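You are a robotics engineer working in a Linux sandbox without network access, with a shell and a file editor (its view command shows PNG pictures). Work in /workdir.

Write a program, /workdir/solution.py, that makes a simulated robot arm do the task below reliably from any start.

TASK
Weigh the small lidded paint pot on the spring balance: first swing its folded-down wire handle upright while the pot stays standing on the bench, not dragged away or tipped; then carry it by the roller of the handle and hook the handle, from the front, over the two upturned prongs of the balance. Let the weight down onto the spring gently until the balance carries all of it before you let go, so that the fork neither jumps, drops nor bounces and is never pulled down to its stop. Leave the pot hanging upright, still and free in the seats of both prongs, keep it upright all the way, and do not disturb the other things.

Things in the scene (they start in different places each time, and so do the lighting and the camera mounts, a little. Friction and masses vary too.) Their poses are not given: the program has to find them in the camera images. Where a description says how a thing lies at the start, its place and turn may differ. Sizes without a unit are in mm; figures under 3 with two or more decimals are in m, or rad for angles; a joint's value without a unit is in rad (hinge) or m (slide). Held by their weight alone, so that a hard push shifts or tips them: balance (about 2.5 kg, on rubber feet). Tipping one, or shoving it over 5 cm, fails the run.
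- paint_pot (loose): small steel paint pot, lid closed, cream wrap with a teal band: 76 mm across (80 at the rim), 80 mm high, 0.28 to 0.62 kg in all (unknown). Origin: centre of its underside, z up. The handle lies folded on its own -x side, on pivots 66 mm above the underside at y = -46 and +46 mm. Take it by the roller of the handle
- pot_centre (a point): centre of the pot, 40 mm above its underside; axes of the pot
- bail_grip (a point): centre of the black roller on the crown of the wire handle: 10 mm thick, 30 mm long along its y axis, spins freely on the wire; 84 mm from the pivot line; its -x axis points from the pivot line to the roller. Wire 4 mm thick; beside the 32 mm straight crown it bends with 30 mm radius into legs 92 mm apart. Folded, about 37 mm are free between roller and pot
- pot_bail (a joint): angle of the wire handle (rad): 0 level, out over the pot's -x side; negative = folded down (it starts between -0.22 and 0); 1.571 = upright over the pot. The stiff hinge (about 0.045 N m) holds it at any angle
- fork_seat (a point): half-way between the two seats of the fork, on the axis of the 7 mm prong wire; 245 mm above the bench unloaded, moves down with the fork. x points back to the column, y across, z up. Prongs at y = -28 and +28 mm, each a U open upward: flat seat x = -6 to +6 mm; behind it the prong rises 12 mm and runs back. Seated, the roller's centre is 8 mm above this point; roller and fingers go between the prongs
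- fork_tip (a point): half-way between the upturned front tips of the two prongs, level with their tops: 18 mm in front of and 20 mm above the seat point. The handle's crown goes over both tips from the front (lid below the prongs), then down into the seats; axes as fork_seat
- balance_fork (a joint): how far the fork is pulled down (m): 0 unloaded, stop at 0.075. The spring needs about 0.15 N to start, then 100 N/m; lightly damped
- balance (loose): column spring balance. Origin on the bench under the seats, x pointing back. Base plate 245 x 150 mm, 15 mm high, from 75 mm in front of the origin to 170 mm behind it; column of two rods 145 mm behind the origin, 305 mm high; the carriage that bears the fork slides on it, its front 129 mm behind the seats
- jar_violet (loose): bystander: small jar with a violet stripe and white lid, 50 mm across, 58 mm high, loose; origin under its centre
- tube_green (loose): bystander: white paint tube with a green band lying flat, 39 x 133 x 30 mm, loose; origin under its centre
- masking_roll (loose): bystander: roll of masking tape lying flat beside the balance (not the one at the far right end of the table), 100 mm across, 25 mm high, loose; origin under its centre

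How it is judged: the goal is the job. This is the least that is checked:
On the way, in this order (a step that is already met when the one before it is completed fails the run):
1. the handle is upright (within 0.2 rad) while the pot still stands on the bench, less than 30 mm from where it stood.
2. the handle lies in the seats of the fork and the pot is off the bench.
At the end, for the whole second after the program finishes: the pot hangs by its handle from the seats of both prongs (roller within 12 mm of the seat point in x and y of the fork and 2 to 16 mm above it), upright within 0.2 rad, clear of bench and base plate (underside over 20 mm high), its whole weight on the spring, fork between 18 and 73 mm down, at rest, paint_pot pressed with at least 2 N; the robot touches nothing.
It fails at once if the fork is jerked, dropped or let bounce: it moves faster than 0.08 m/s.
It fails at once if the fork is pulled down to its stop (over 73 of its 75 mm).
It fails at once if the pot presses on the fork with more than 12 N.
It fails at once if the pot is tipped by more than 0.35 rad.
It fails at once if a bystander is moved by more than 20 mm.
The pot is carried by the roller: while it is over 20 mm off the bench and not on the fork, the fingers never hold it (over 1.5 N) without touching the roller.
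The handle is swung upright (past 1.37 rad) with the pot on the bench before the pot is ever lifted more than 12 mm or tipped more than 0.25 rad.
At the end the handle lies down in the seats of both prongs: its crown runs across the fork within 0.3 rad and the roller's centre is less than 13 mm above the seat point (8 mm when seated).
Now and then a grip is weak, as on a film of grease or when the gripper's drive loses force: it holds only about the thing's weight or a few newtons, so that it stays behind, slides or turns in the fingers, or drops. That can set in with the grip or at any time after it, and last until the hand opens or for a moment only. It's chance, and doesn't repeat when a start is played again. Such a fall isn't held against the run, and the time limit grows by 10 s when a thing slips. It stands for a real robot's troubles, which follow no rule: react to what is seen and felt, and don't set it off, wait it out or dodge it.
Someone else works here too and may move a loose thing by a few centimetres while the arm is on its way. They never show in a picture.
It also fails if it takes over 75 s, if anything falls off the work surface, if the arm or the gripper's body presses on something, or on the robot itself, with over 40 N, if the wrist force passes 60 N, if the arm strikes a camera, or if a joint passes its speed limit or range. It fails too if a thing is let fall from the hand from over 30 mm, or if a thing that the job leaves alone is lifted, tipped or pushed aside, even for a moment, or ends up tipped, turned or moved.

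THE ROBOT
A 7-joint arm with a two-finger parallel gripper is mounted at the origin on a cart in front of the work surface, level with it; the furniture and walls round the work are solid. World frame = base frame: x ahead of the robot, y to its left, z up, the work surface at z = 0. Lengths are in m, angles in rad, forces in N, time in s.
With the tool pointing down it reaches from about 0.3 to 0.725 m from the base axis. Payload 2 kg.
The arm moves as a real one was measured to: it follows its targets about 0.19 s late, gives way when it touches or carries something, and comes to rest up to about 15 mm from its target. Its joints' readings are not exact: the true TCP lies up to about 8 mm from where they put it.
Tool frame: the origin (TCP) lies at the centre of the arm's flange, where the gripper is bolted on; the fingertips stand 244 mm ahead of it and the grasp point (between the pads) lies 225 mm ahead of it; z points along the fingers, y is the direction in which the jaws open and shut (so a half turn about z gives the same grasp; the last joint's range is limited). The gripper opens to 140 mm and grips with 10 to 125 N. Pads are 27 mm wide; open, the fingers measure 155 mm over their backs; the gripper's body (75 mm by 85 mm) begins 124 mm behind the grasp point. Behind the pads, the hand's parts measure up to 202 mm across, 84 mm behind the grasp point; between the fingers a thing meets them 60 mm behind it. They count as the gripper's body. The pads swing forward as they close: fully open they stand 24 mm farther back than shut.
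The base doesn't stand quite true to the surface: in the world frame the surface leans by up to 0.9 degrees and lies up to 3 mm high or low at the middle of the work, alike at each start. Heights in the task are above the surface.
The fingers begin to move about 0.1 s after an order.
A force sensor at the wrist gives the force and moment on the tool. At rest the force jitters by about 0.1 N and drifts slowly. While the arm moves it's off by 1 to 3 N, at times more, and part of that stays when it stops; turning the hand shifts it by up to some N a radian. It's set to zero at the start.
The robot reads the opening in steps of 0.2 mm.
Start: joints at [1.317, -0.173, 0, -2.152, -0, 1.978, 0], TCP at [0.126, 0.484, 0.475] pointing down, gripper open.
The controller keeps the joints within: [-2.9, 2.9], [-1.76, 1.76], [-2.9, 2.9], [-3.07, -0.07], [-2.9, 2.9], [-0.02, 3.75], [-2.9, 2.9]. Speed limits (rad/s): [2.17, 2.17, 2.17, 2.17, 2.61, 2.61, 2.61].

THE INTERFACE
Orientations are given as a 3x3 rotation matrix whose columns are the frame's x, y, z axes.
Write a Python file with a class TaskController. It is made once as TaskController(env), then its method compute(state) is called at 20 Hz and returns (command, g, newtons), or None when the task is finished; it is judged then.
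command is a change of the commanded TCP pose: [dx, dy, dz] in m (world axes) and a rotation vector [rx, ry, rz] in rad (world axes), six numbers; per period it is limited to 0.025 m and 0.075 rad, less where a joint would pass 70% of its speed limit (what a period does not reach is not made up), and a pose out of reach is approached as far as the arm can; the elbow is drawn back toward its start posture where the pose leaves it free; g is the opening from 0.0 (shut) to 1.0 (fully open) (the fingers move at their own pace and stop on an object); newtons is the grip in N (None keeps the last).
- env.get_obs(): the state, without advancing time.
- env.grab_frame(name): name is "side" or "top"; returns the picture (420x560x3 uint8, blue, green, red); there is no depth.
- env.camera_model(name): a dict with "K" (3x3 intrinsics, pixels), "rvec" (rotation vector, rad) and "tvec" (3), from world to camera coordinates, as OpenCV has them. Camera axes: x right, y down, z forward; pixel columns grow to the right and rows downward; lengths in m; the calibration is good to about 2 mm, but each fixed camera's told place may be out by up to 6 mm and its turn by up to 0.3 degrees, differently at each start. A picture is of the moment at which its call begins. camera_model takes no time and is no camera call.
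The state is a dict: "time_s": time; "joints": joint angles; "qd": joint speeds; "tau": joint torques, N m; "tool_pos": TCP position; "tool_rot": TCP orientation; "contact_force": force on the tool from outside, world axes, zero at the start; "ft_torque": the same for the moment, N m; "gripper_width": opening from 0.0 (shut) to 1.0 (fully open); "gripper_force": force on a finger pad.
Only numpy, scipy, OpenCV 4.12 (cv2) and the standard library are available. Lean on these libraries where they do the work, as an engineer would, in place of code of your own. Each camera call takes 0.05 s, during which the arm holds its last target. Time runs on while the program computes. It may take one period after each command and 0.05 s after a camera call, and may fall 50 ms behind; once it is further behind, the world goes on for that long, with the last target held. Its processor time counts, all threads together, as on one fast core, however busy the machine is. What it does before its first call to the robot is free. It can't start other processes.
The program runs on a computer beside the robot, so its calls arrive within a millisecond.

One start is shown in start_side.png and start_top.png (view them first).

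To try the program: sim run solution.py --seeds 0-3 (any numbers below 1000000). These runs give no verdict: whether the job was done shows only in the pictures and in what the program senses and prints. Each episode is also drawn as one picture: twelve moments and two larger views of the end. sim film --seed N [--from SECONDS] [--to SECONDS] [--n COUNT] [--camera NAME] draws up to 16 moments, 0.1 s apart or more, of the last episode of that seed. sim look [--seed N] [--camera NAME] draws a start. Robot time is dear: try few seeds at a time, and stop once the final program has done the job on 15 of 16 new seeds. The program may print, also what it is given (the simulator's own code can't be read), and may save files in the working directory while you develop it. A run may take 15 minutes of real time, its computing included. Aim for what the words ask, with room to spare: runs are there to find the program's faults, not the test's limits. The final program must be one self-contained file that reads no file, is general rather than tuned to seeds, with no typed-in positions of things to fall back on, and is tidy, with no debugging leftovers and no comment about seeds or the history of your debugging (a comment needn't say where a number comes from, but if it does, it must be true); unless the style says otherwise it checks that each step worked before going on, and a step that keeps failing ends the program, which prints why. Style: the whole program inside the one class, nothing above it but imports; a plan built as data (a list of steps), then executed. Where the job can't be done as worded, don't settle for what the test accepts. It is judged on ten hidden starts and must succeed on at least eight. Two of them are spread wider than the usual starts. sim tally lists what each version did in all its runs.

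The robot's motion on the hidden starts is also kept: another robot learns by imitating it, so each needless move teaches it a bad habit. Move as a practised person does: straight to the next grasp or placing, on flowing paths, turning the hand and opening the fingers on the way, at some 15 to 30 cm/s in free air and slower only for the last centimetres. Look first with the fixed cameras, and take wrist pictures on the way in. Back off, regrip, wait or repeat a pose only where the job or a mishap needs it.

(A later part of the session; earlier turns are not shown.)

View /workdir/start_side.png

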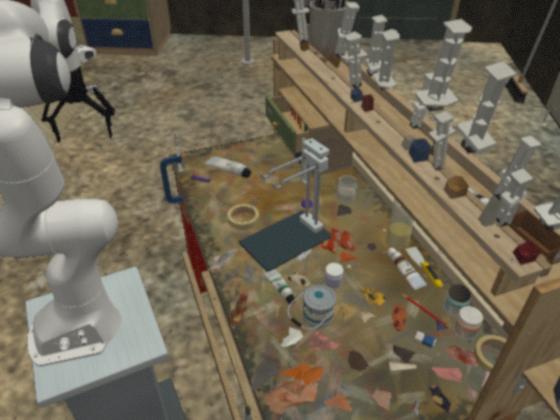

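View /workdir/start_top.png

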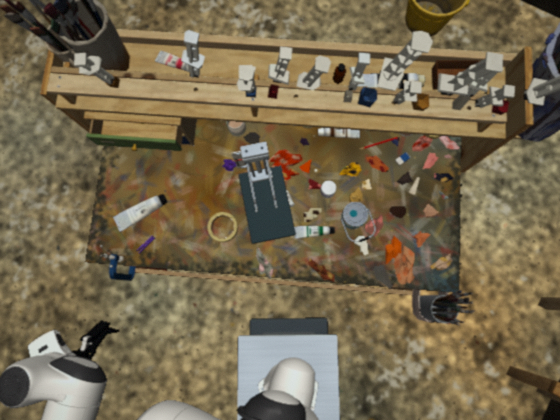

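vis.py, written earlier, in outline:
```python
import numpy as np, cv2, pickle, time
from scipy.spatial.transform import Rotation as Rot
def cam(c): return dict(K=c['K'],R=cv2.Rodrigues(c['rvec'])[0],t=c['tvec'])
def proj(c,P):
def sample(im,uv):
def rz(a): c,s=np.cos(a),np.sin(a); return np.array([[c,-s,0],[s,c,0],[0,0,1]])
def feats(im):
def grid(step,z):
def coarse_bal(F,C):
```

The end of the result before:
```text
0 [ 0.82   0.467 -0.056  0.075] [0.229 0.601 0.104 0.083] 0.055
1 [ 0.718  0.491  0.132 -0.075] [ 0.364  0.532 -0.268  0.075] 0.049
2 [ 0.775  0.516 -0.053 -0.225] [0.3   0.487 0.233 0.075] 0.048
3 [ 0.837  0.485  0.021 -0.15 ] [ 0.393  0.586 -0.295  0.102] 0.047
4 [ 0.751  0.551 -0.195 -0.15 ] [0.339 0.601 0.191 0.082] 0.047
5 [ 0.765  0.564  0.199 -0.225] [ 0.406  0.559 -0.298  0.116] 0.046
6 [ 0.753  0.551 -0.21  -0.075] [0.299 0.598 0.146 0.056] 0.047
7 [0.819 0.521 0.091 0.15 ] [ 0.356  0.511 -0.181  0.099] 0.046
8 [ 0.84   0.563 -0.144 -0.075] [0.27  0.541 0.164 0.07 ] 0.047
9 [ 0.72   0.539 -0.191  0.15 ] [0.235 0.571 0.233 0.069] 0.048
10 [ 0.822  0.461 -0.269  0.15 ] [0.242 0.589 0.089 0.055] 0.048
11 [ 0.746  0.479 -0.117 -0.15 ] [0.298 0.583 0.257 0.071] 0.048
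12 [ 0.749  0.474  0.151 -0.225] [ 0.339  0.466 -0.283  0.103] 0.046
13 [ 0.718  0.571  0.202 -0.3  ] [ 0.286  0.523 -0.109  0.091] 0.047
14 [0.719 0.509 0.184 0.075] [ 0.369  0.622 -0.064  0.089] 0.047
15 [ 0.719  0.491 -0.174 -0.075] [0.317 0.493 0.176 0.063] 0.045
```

```bash
cd /workdir; cat > vis2.py <<'E'
from vis import *
from scipy.optimize import least_squares
def line(a,b,n): return np.linspace(a,b,n)
def handle_pts():
    a=np.linspace(.15,np.pi/2,7)
    half=np.vstack([np.c_[.054+.03*np.cos(a),.016+.03*np.sin(a)],np.c_[np.linspace(.048,.02,5),np.full(5,.046)]])
    return half
HALF=handle_pts()
def pot_model(p):
    x,y,z,yaw,ang=p; R=rz(yaw); o=np.array([x,y,z])
    u=np.array([-np.cos(ang),0,np.sin(ang)])
    def h(q): return (q[:,:1]*u+q[:,1:]*[0,1,0]+[0,0,.066])@R.T+o
    a=np.linspace(0,2*np.pi,32,endpoint=False); c=np.c_[np.cos(a),np.sin(a),0*a]
    return [('face',c*.04+[0,0,.08]+o),('spot',(c[::2]*.0105+[.006,.006,.08])@R.T+o),('wire',h(HALF)),('wire',h(HALF*[1,-1])),
      ('bar',h(line([.084,-.011],[.084,.011],6))),]
def bal_model(p):
    x,y,z,yaw=p; R=rz(yaw); o=np.array([x,y,z]); L=[]
    for s in(-.028,.028):
        L.append(('wire',line([.025,s,.257],[.115,s,.257],12)))
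        L.append(('wire',np.array([[-.017,s,.260],[-.013,s,.253],[-.008,s,.247],[0,s,.245],[.007,s,.247],[.012,s,.252]])))
    def rect(kind,x0,x1,w,z,n):
        c=np.array([[x0,-w,z],[x1,-w,z],[x1,w,z],[x0,w,z]])
        for i in range(4): L.append((kind,line(c[i],c[(i+1)%4],n+2)[1:-1]))
    rect('face',.130,.160,.036,.305,6)
    rect('plate',-.075,.17,.075,.015,10)
    return [(k,P@R.T+o) for k,P in L]
KIND={'face':('blue','edge'),'spot':('dark','edge'),'plate':('cool','edge'),'wire':('blue','ridge'),'bar':('dark','ridge')}
def measure(F,c,model,reach):
    s=np.arange(-reach-2.5,reach+2.51,.25); out=[]
    for kind,P in model:
        uv=proj(c,P); t=np.gradient(uv,axis=0); t/=np.linalg.norm(t,axis=1,keepdims=True)+1e-9
        n=np.c_[-t[:,1],t[:,0]]
        ch,f=KIND[kind]
        v=sample(F[ch],uv[:,None]+n[:,None]*s[:,None])
        v=cv2.GaussianBlur(v,(9,1),2)
        if f=='edge': r=v[:,7:-13]-v[:,13:-7]
        else: r=v[:,10:-10]-(v[:,2:-18]+v[:,18:-2])/2
        ss=s[10:-10]
        j=np.clip((r*np.exp(-.3*(ss/reach)**2)).argmax(1),1,len(ss)-2); i=np.arange(len(j))
        a,b,cc=r[i,j-1],r[i,j],r[i,j+1]
        d=ss[j]+.25*np.clip((a-cc)/np.minimum(2*(a-2*b+cc),-1e-3),-1,1)
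        out.append(np.c_[uv+n*d[:,None],n,np.clip((b-3)/12,0,1)])
    return np.vstack(out)
def fit(F,C,model,p,sig,shift=4.):
    names=list(F); k=len(p); x0=np.r_[p,np.zeros(2*len(names))]; x=x0.copy(); S=np.r_[sig,[shift]*2*len(names)]
    def pix(x):
        P=np.vstack([q for _,q in model(x[:k])]); return [proj(C[n],P)+x[k+2*i:k+2*i+2] for i,n in enumerate(names)]
    for reach in(5,3,2,1.5):
        M=[]
        for i,n in enumerate(names):
            c=dict(C[n]); c['K']=c['K'].copy(); c['K'][:2,2]+=x[k+2*i:k+2*i+2]
            M.append(measure(F[n],c,model(x[:k]),reach))
        M=np.vstack(M)
        res=lambda x:((np.vstack(pix(x))-M[:,:2])*M[:,2:4]).sum(1)
        r=res(x); J=np.array([(res(x+e*S*.01)-r)/.01 for e in np.eye(len(x))]).T; d=np.zeros(len(x)); z=(x-x0)/S
        for it in range(6):
            w=M[:,4]/(1+((r+J@d)/(.25*reach))**2)**2/.5**2
            d=-np.linalg.solve(J.T@(J*w[:,None])+np.eye(len(x)),J.T@(w*r)+z)
        x=x+d*S
    r=res(x)
    return x,r,M,pix(x)
def handle_search(F,C,x):
    # x: lid fit
    Y,A=np.meshgrid(np.arange(-1.5,1.5,.04),np.arange(-.25,.05,.05),indexing='ij')
    q=np.vstack([HALF,HALF*[1,-1],line([.084,-.011],[.084,.011],6)])
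    lx=-np.cos(A)[...,None]*q[:,0]; P=np.stack([lx*np.cos(Y)[...,None]-q[:,1]*np.sin(Y)[...,None],lx*np.sin(Y)[...,None]+q[:,1]*np.cos(Y)[...,None],np.sin(A)[...,None]*q[:,0]+.066],-1)+x[:3]
    s=0
    for i,n in enumerate(F):
        uv=proj(C[n],P)+x[5+2*i:7+2*i]
        dog=lambda f:cv2.GaussianBlur(f,(0,0),.7)-cv2.GaussianBlur(f,(0,0),2.5)
        s=s+np.clip(sample(dog(F[n]['blue']),uv[:,:,:-6]),-5,12).mean(-1)+np.clip(sample(dog(F[n]['dark']),uv[:,:,-6:]),-10,25).mean(-1)/2
    j=np.unravel_index(s.argmax(),s.shape); return Y[j],A[j],s[j]
def draw(im,uv,k=7,w=70):
    c=np.round((uv.min(0)+uv.max(0))/2).astype(int)-w//2
    o=cv2.resize(im[c[1]:c[1]+w,c[0]:c[0]+w],None,fx=k,fy=k,interpolation=cv2.INTER_CUBIC)
    for p in uv: cv2.circle(o,tuple(np.round((p-c+.5)*k-.5).astype(int)),1,(0,0,255),-1)
    return o
def locate(F,C):
    _,b,a=coarse_bal(F,C); _,p,_=coarse_pot(F,C)
    B=fit(F,C,bal_model,np.r_[b,0,a],[.02,.02,1e-5,.1],2.5)
    x=fit(F,C,lambda p:pot_model(p)[:1],np.r_[p-.006,0,0,0],[.02,.02,1e-5,.1,.1],2.5)[0]
    y,a,s=handle_search(F,C,x)
    P=fit(F,C,pot_model,np.r_[x[:3],y,a],[.02,.02,1e-5,.1,.1],2.5)
    return B,P,s
if __name__=='__main__':
  np.set_printoptions(suppress=True,linewidth=200,precision=3); A=[];Bs=[];RB=[];RP=[]
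  for i in range(16):
    d=pickle.load(open(f'data/s{i:02d}.pkl','rb'))
    t=time.time()
    C={n:cam(d[n+'_cam']) for n in('top','side')};F={n:feats(d[n][0]) for n in C}
    B,P,s=locate(F,C); RB.append(B[1]);RP.append(P[1])
    print(i,B[0],(abs(B[1])<.5).mean().round(2),P[0],(abs(P[1])<.5).mean().round(2),s.round(1),round(time.time()-t,3))
    A.append(np.hstack([draw(d[n][0],P[3][k],4,60) for k,n in enumerate(C)]))
    Bs.append(np.hstack([draw(d[n][0],B[3][k],6,160) for k,n in enumerate(C)]))
  cv2.imwrite('z.png',np.vstack([np.hstack(A[i:i+4]) for i in range(0,16,4)]))
  cv2.imwrite('z2.png',np.vstack([Bs[8],Bs[7]]))
  for R,m in((RB,bal_model([0]*4)),(RP,pot_model([0]*5))):
    R=np.median(R,0);j=0
    for n in C:
      for k,P in m: print(n,k,R[j:j+len(P)].round(1)); j+=len(P)
E
python3 vis2.py
```

View /workdir/z.png

View /workdir/z2.png

```text
0 [ 0.465 -0.053 -0.     0.113  1.331 -1.697 -0.033  1.911] 0.62 [ 0.595  0.099 -0.    -0.241  0.039 -0.091 -1.454 -1.312  0.656] 0.84 46.2 0.096
1 [ 0.492  0.143  0.    -0.046  0.527  1.286  2.11   2.236] 0.66 [ 0.531 -0.277 -0.     0.373 -0.172 -2.036  1.018  1.606  1.107] 0.87 48.0 0.088
2 [ 0.517 -0.045  0.    -0.224  2.44   0.798 -1.232  0.242] 0.61 [ 0.481  0.228  0.    -0.103 -0.025  0.693 -0.615 -0.557 -0.588] 0.9 45.1 0.087
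3 [ 0.49   0.031  0.    -0.171  1.139  1.038  0.533  2.302] 0.55 [ 0.581 -0.301  0.     0.063 -0.132  1.095 -0.042  0.123 -0.669] 0.87 48.7 0.086
4 [ 0.552 -0.187 -0.    -0.165  0.639  1.744  0.687  1.243] 0.68 [ 0.597  0.188 -0.    -0.092 -0.02  -0.913  0.077  0.53   1.414] 0.82 47.5 0.085
5 [ 0.57   0.209 -0.    -0.231  3.659  0.926 -0.846  0.419] 0.68 [ 0.55  -0.303  0.    -0.387  0.05   0.64  -0.068 -0.015 -0.974] 0.84 46.6 0.085
6 [ 0.546 -0.202  0.    -0.077  3.273 -0.146  2.985  0.033] 0.62 [ 0.593  0.143  0.    -0.482 -0.183  0.962  1.28   1.006 -1.604] 0.79 46.1 0.086
7 [ 0.52   0.097  0.     0.166  2.554 -0.48   0.063  1.594] 0.61 [ 0.504 -0.18   0.    -0.679 -0.091  2.126 -0.397 -0.323  0.135] 0.78 46.7 0.085
8 [ 0.559 -0.134  0.    -0.059  2.272 -0.554  2.107  1.772] 0.6 [ 0.536  0.157  0.    -0.048 -0.047 -0.527 -0.107  0.395  0.297] 0.89 47.7 0.087
9 [ 0.538 -0.186  0.     0.155  1.091 -1.99  -1.625  1.192] 0.62 [ 0.565  0.23   0.    -0.48  -0.023  0.545 -2.166 -1.806  1.023] 0.85 47.2 0.087
10 [ 0.46  -0.271 -0.     0.173  0.621 -0.699 -0.415 -1.324] 0.62 [ 0.582  0.089 -0.    -0.668  0.033  1.605 -0.086 -0.684 -0.113] 0.86 44.8 0.09
11 [ 0.484 -0.108  0.    -0.183  2.072  1.987  1.836 -0.001] 0.56 [ 0.579  0.256 -0.    -0.618 -0.048  0.815  1.539  1.11  -1.052] 0.85 46.0 0.089
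12 [ 0.476  0.159 -0.    -0.197  2.219 -0.028 -0.689  0.685] 0.68 [ 0.458 -0.288  0.    -0.354  0.002  0.004 -0.347  0.051 -0.188] 0.85 45.5 0.089
13 [ 0.578  0.218  0.    -0.249  3.364 -0.705 -1.444  2.671] 0.72 [ 0.513 -0.113  0.    -0.496  0.035 -0.749 -2.349 -1.324  0.789] 0.83 48.0 0.088
14 [ 0.51   0.196 -0.     0.112  2.301 -0.716  1.565  3.058] 0.63 [ 0.619 -0.073 -0.     0.446 -0.039 -1.668 -0.472  0.271  0.99 ] 0.88 46.2 0.088
15 [ 0.49  -0.172  0.    -0.074 -0.437 -0.894  0.747  0.562] 0.61 [ 0.484  0.174  0.    -0.67   0.024 -0.692 -0.337  0.317  0.73 ] 0.82 46.6 0.089
top wire [ 0.  -0.  -0.   0.1 -0.   0.   0.  -0.1 -0.1 -0.1 -0.   0. ]
top wire [-0.  -0.  -0.  -0.1 -0.   0. ]
top wire [0.1 0.1 0.1 0.1 0.1 0.2 0.1 0.1 0.2 0.1 0.1 0.1]
top wire [0.1 0.1 0.1 0.1 0.2 0.1]
top face [-0.2 -0.1 -0.1 -0.2 -0.2 -0.2]
top face [-0.3 -0.2 -0.3 -0.4 -0.2 -0.2]
top face [-0.4 -0.2 -0.1  0.1 -0.3 -0.4]
top face [-0.7 -0.7 -0.6 -0.7 -0.7 -0.7]
top plate [-0.  -0.  -0.1 -0.  -0.1 -0.1 -0.1 -0.1 -0.  -0.1]
top plate [ 0.1  0.1  0.   0.  -0.4  0.8 -0.1 -0.1  0.2  0.3]
top plate [0.2 0.3 0.4 0.3 0.4 0.4 0.3 0.4 0.2 0.4]
top plate [ 0.1  0.   0.  -0.   0.   0.  -0.   0.   0.1  0.1]
side wire [1.5 1.5 1.4 1.5 1.4 1.5 1.5 1.5 1.5 1.5 1.5 1.5]
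side wire [1.  1.4 1.4 1.4 1.4 0.7]
side wire [1.5 1.5 1.4 1.5 1.5 1.5 1.5 1.5 1.5 1.5 1.5 1.5]
side wire [0.7 1.3 1.5 1.5 1.5 1.5]
side face [ 0.2  0.1  0.1  0.1  0.  -0.1]
side face [-0.6 -0.7 -0.4 -0.4 -0.4 -0.4]
side face [-0.8 -0.9 -1.  -0.9 -0.8 -0.9]
side face [-1.1 -0.9 -0.8 -0.8 -0.6 -0.7]
side plate [-0.8 -0.7 -0.6 -0.7 -1.  -0.9 -0.7 -0.7 -0.7 -0.7]
side plate [ 0.  -0.   0.1 -0.8 -0.9 -0.9 -0.6 -1.4 -0.1  0.3]
side plate [0.5 0.3 0.2 0.3 0.4 0.4 0.3 0.2 0.2 0.2]
side plate [ 0.  -0.1 -0.  -0.  -0.  -0.  -0.  -0.1  0.   0. ]
top face [-0.2 -0.2 -0.2 -0.1 -0.2 -0.1 -0.   0.1 -0.1 -0.  -0.2 -0.2 -0.1 -0.2 -0.1 -0.2 -0.1 -0.2 -0.2 -0.   0.1  0.1 -0.2 -0.1 -0.  -0.2 -0.2 -0.  -0.2 -0.1 -0.  -0.1]
top spot [ 0.4  0.4  0.3  0.2 -0.  -0.4 -0.5 -0.7 -0.7 -0.7 -0.6 -0.4 -0.1  0.2  0.3  0.3]
top wire [-0.2 -0.2 -0.2 -0.1 -0.2 -0.2 -0.1 -0.1  0.   0.   0.   0.2]
top wire [ 0.1  0.1  0.2  0.2  0.1  0.1 -0.  -0.  -0.1 -0.  -0.  -0.1]
top bar [-0. -0. -0. -0. -0. -0.]
side face [-0.4 -0.4 -0.4 -0.3 -0.2 -0.1 -0.1 -0.1 -0.2 -0.2 -0.  -0.3 -0.1 -0.1 -0.1 -0.2 -0.  -0.  -0.2 -0.1 -0.2 -0.2 -0.2 -0.1 -0.2 -0.2 -0.1 -0.1 -0.1 -0.3 -0.2 -0.3]
side spot [ 0.4  0.4  0.2  0.1 -0.1 -0.3 -0.5 -0.6 -0.7 -0.5 -0.3 -0.1  0.   0.3  0.3  0.4]
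side wire [-0.1 -0.3 -0.3 -0.4 -0.3 -0.2 -0.1  0.   0.2  0.   0.2  0.2]
side wire [ 0.   0.1  0.1 -0.   0.   0.1  0.1  0.1  0.1  0.3  0.3  0.5]
side bar [-0.1 -0.  -0.  -0.   0.   0. ]
```

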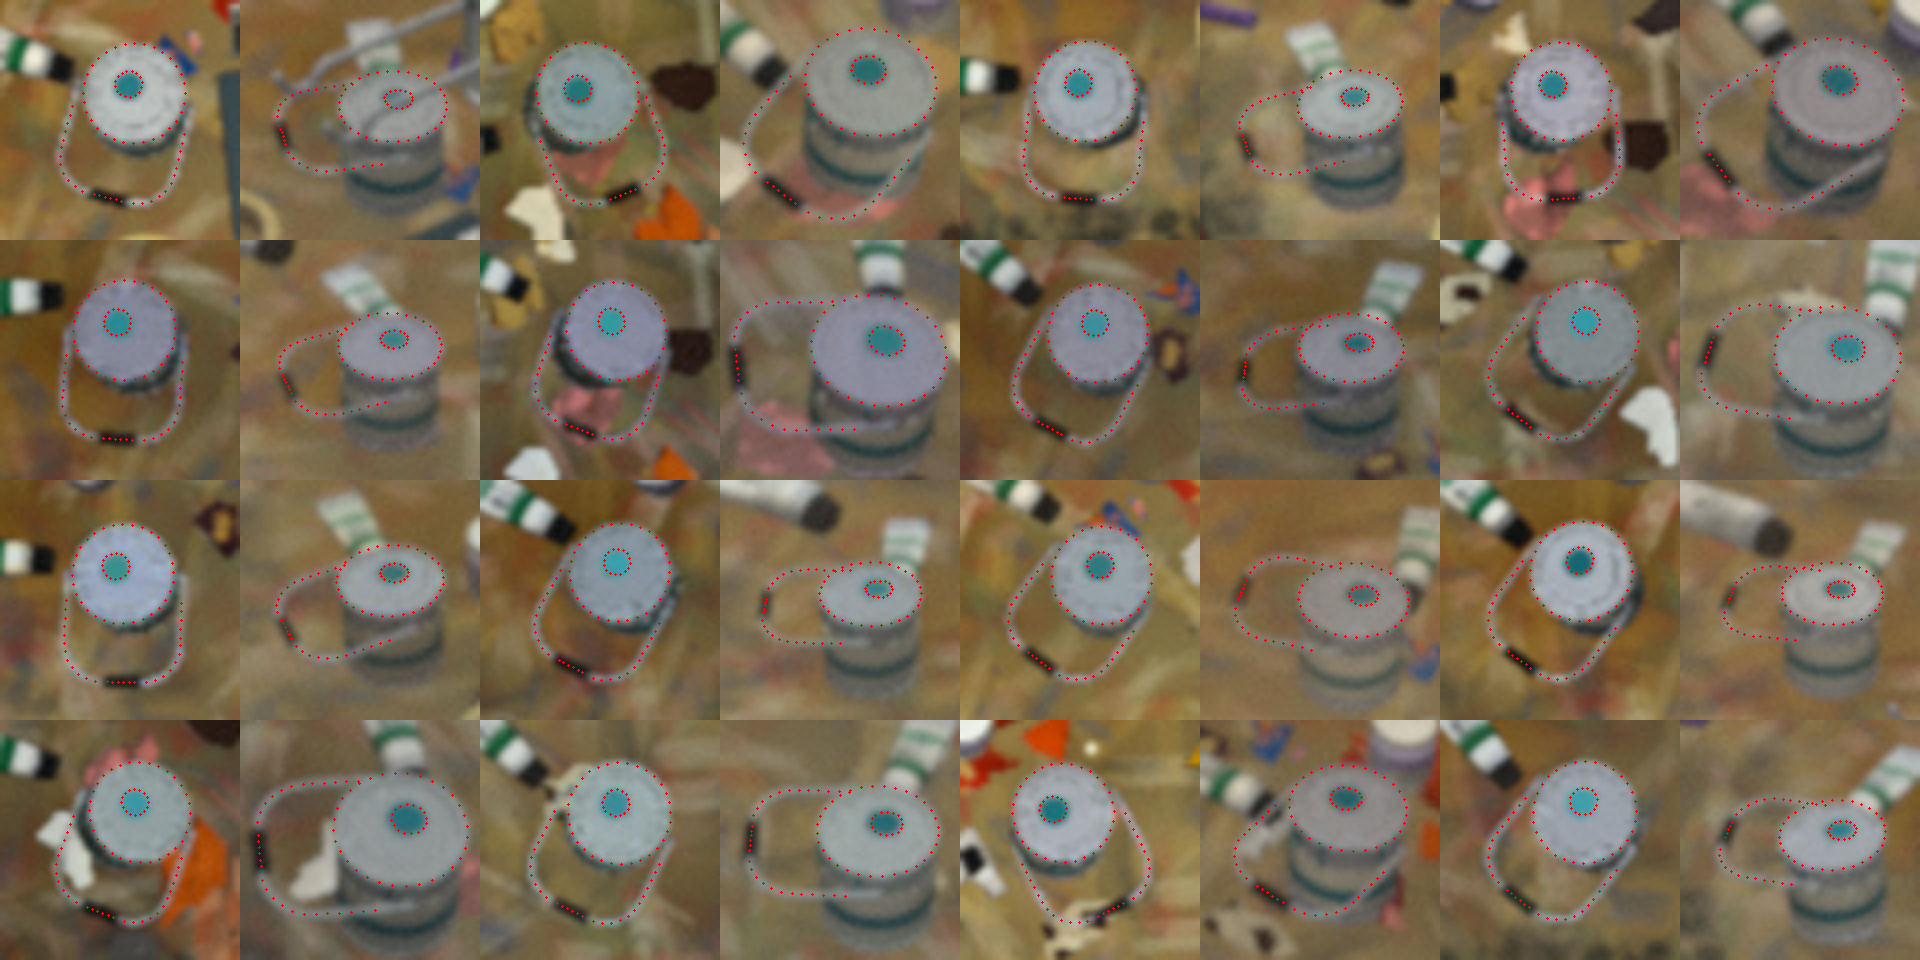

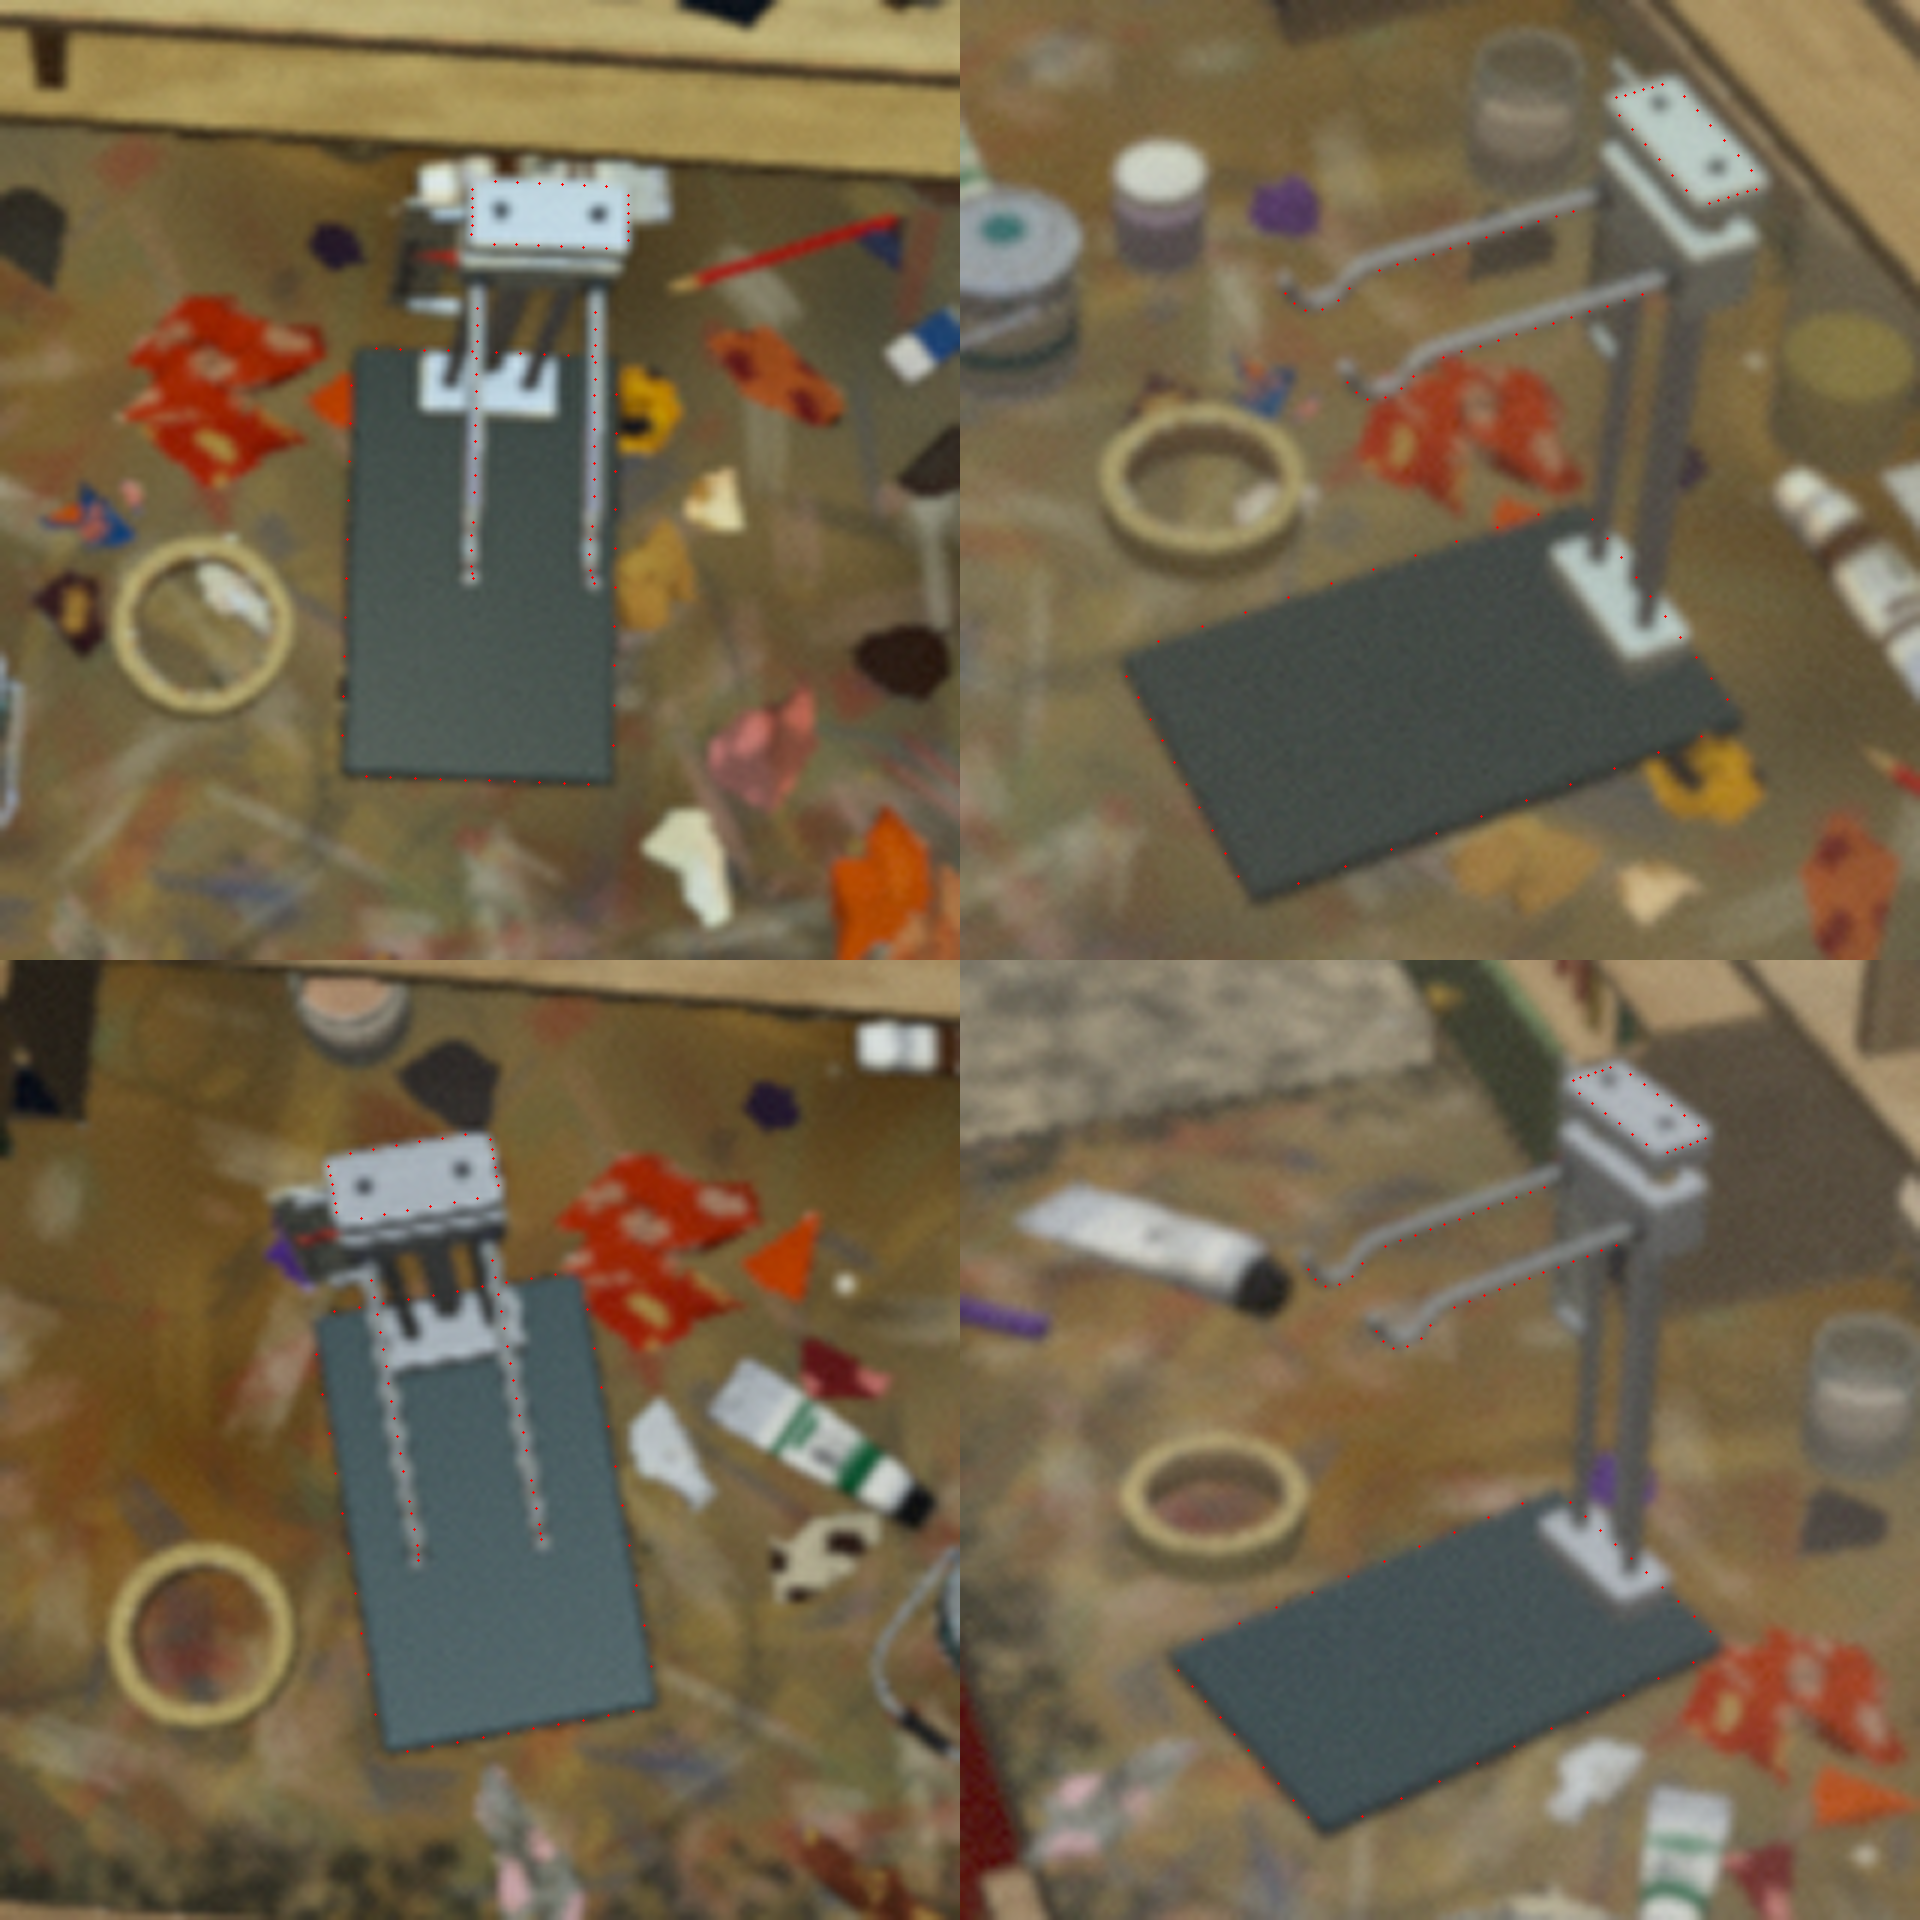

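```bash
cd /workdir; mkdir -p logs; cat > exp1.py <<'E'
import sys; sys.path.insert(0,'/workdir')
from vis2 import *
class TaskController:
    def __init__(s, env):
        s.env=env; s.log=[]; s.frames=[]; s.gen=None; s.g=1.; s.N=20; s.ph=''
    def compute(s, st):
        s.st=st
        if s.gen is None:
            s.cmd=st['tool_pos'].copy(); s.Rc=Rot.from_matrix(st['tool_rot']); s.gen=s.run(); s.I=np.zeros(3)
            s.ref=s.cmd-[0,0,.225]; s.yaw=np.arctan2(st['tool_rot'][1,1],st['tool_rot'][0,1]); s.hist=[]; s.ki=0
        try: next(s.gen)
        except StopIteration:
            pickle.dump((s.log,s.frames,s.cams),open('/workdir/logs/exp1.pkl','wb')); return None
        st=s.env.get_obs(); gp=st['tool_pos']+st['tool_rot'][:,2]*.225
        s.hist.append(np.r_[st['time_s'],s.ref]); H=np.array(s.hist[-20:])
        old=np.array([np.interp(st['time_s']-.2,H[:,0],H[:,k]) for k in(1,2,3)])
        s.I+=s.ki*.05*(old-gp)
        d=s.ref+s.I+[0,0,.225]-s.cmd; d*=min(1,.024/(np.linalg.norm(d)+1e-9)); s.cmd+=d
        R=Rot.from_matrix(rz(s.yaw)@np.array([[0,1,0],[1,0,0],[0,0,-1.]]))
        r=(R*s.Rc.inv()).as_rotvec(); r*=min(1,.07/(np.linalg.norm(r)+1e-9)); s.Rc=Rot.from_rotvec(r)*s.Rc
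        s.log.append(dict(st,cmd=s.cmd.copy(),ref=s.ref.copy(),gp=gp,yaw=s.yaw,g=s.g,ph=s.ph))
        return np.r_[d,r],s.g,s.N
    def snap(s):
        for n in('side','top'):
            st=s.env.get_obs(); s.frames.append((n,s.ph,st,s.env.grab_frame(n)))
    def path(s,f,T,yaw=None):
        y0=s.yaw; n=int(T/.05)
        for i in range(1,n+1):
            u=i/n; u=u**3*(10-15*u+6*u*u); s.ref=f(u)
            if yaw is not None: s.yaw=y0+(yaw-y0)*u
            yield
    def go(s,p,T,yaw=None):
        a=s.ref.copy(); p=np.array(p); yield from s.path(lambda u:a+(p-a)*u,T,yaw)
    def wait(s,T):
        for i in range(int(T/.05)): yield
    def run(s):
        s.cams={n:s.env.camera_model(n) for n in('top','side')}; C={n:cam(s.cams[n]) for n in s.cams}
        s.snap(); F={f[0]:feats(f[3]) for f in s.frames}
        B,P,_=locate(F,C); B=B[0];P=P[0]; print(B,P)
        a0=P[4]-.04; R=rz(P[3]); arc=lambda a:P[:3]+R@[-.084*np.cos(a),0,.066+.084*np.sin(a)]
        s.ph='transit'; s.g=.3
        yield from s.go([.34,.15,.25],2,P[3]); yield from s.wait(.6); s.snap()
        yield from s.go(arc(a0)+[0,0,.1],2,P[3]); yield from s.wait(.8); s.snap()
        s.ki=2; s.ph='settle'; yield from s.wait(1.5)
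        s.ph='down'; yield from s.go(arc(a0),1.2); yield from s.wait(1); s.snap()
        s.ph='close'; s.g=0; s.ki=0; yield from s.wait(1.2); s.snap()
        s.ph='swing'; s.ki=2; yield from s.path(lambda u:arc(a0+(1.571-a0)*u),3); yield from s.wait(1); s.snap()
        s.ph='lift'; yield from s.go(s.ref+[0,0,.03],1); yield from s.wait(1); s.snap()
        RB=rz(B[3]); seat=B[:3]+[0,0,.253]
        yield from s.go(s.ref+[0,0,.11],1)
        s.ph='carry'; yield from s.go(seat+RB@[-.06,0,.037],2,B[3]); yield from s.wait(1.5); s.snap()
        s.ph='in'; yield from s.go(seat+[0,0,.037],1); yield from s.wait(1); s.snap()
        f0=s.st['contact_force'][2]
        s.ph='lower'
        for i in range(200):
            s.ref=s.ref-[0,0,.001]; yield
            if s.st['contact_force'][2]>-.5 or s.ref[2]<.195: break
        yield from s.wait(1.5); s.snap()
        s.ph='open'; s.ki=0; s.N=10; yield from s.wait(.5)
        for w in np.linspace(0.04,.1,40): s.g=w; yield
        s.g=.2; yield from s.wait(.5); s.snap()
        s.ph='up'; yield from s.go(s.ref+[0,0,.08],1); yield from s.wait(.5); s.snap()
E
sim run exp1.py --seeds 7; ls pics
```

```text
seed 7: ran (35.3 s, 0.05 s of it while the program computed)
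  peaks (forces smoothed over 0.04 s; joint_speed as a share of its limit): {'wrist_N': 6.47, 'joint_speed': 0.26}
  printed:
    [ 5.20248275e-01  9.68920179e-02 -7.81879971e-10  1.65837403e-01
     -7.42030644e-02  1.57300608e+00  2.47900269e+00 -3.29033752e-01] [ 5.04260401e-01 -1.80242288e-01  2.30982826e-09 -6.77264698e-01
     -8.95145700e-02 -2.93606238e-01  1.61885406e-01  2.10881417e+00
     -3.86783546e-01]
seed 7 drawn, picture: /workdir/pics/film_19_7.png
1 run
film_19_7.png
look_1.png
```

View /workdir/pics/film_19_7.png

```bash
cd /workdir; python3 -c "import matplotlib" ; cat > plot.py <<'E'
import numpy as np,cv2
def plot(t,rows,fn,marks=None,W=1900,h=190):
    out=[]
    for name,Y in rows:
        Y=np.array(Y,float).reshape(len(t),-1); im=np.full((h,W,3),255,np.uint8); lo,hi=np.nanmin(Y),np.nanmax(Y); hi+=1e-9
        X=60+(t-t[0])/(t[-1]-t[0])*(W-70); fy=lambda y:h-10-(y-lo)/(hi-lo)*(h-25)
        st=10**np.floor(np.log10((hi-lo)/2)); st*= 5 if (hi-lo)/st>15 else 2 if (hi-lo)/st>8 else 1
        for v in np.arange(np.ceil(lo/st)*st,hi,st):
            cv2.line(im,(60,int(fy(v))),(W,int(fy(v))),(225,)*3); cv2.putText(im,'%.3g'%round(v,9),(2,int(fy(v))+4),0,.4,(0,0,0))
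        for s in range(int(t[0])+1,int(t[-1])+1):
            x=int(np.interp(s,t,X)); cv2.line(im,(x,0),(x,h),(235,)*3); cv2.putText(im,str(s),(x,h-1),0,.35,(0,0,0))
        if marks is not None:
            for i in range(1,len(t)):
                if marks[i]!=marks[i-1]: cv2.line(im,(int(X[i]),0),(int(X[i]),h),(150,)*3); cv2.putText(im,marks[i],(int(X[i])+2,24),0,.4,(90,0,90))
        for k,c in zip(range(Y.shape[1]),[(0,0,220),(0,160,0),(220,0,0),(0,0,0),(0,180,220),(200,0,200),(200,200,0)]):
            cv2.polylines(im,[np.c_[X,fy(np.nan_to_num(Y[:,k]))].astype(np.int32)],False,c,1,cv2.LINE_AA)
        cv2.putText(im,name,(62,11),0,.45,(0,0,0)); out.append(im)
    cv2.imwrite(fn,np.vstack(out))
E
python3 - <<'E'
import pickle,numpy as np
from plot import plot
L,Fr,C=pickle.load(open('logs/exp1.pkl','rb'))
g=lambda k:np.array([l[k] for l in L]);t=g('time_s')
old=np.array([np.interp(t-.2,t,g('ref')[:,k]) for k in range(3)]).T
oc=np.array([np.interp(t-.2,t,g('cmd')[:,k]) for k in range(3)]).T
plot(t,[('gp',g('gp')),('gp-ref(t-.2) mm',1e3*(g('gp')-old)),('tcp-cmd(t-.2)',1e3*(g('tool_pos')-oc)),('tilt',g('tool_rot')[:,:2,2]),('F',g('contact_force')),('M',g('ft_torque')),('width mm',np.minimum(g('gripper_width')*140,20)),('gf',g('gripper_force')),('tau2,4',g('tau')[:,[1,3]]*[-1,1])],'z.png',g('ph'))
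E
```

View /workdir/z.png

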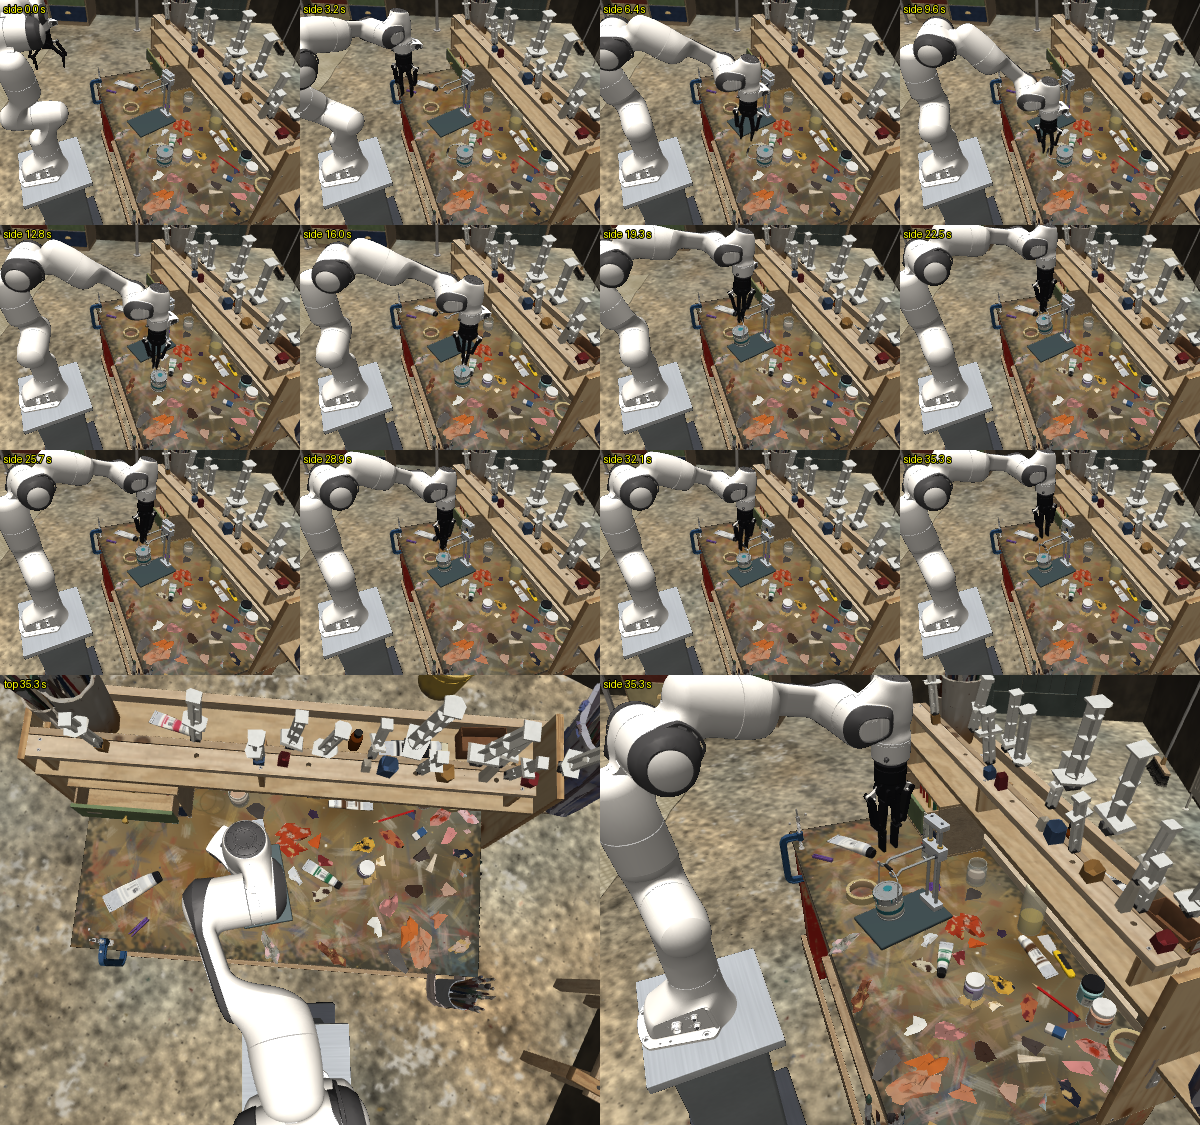

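```text
Traceback (most recent call last):
  File "<string>", line 1, in <module>
    import matplotlib
ModuleNotFoundError: No module named 'matplotlib'
```

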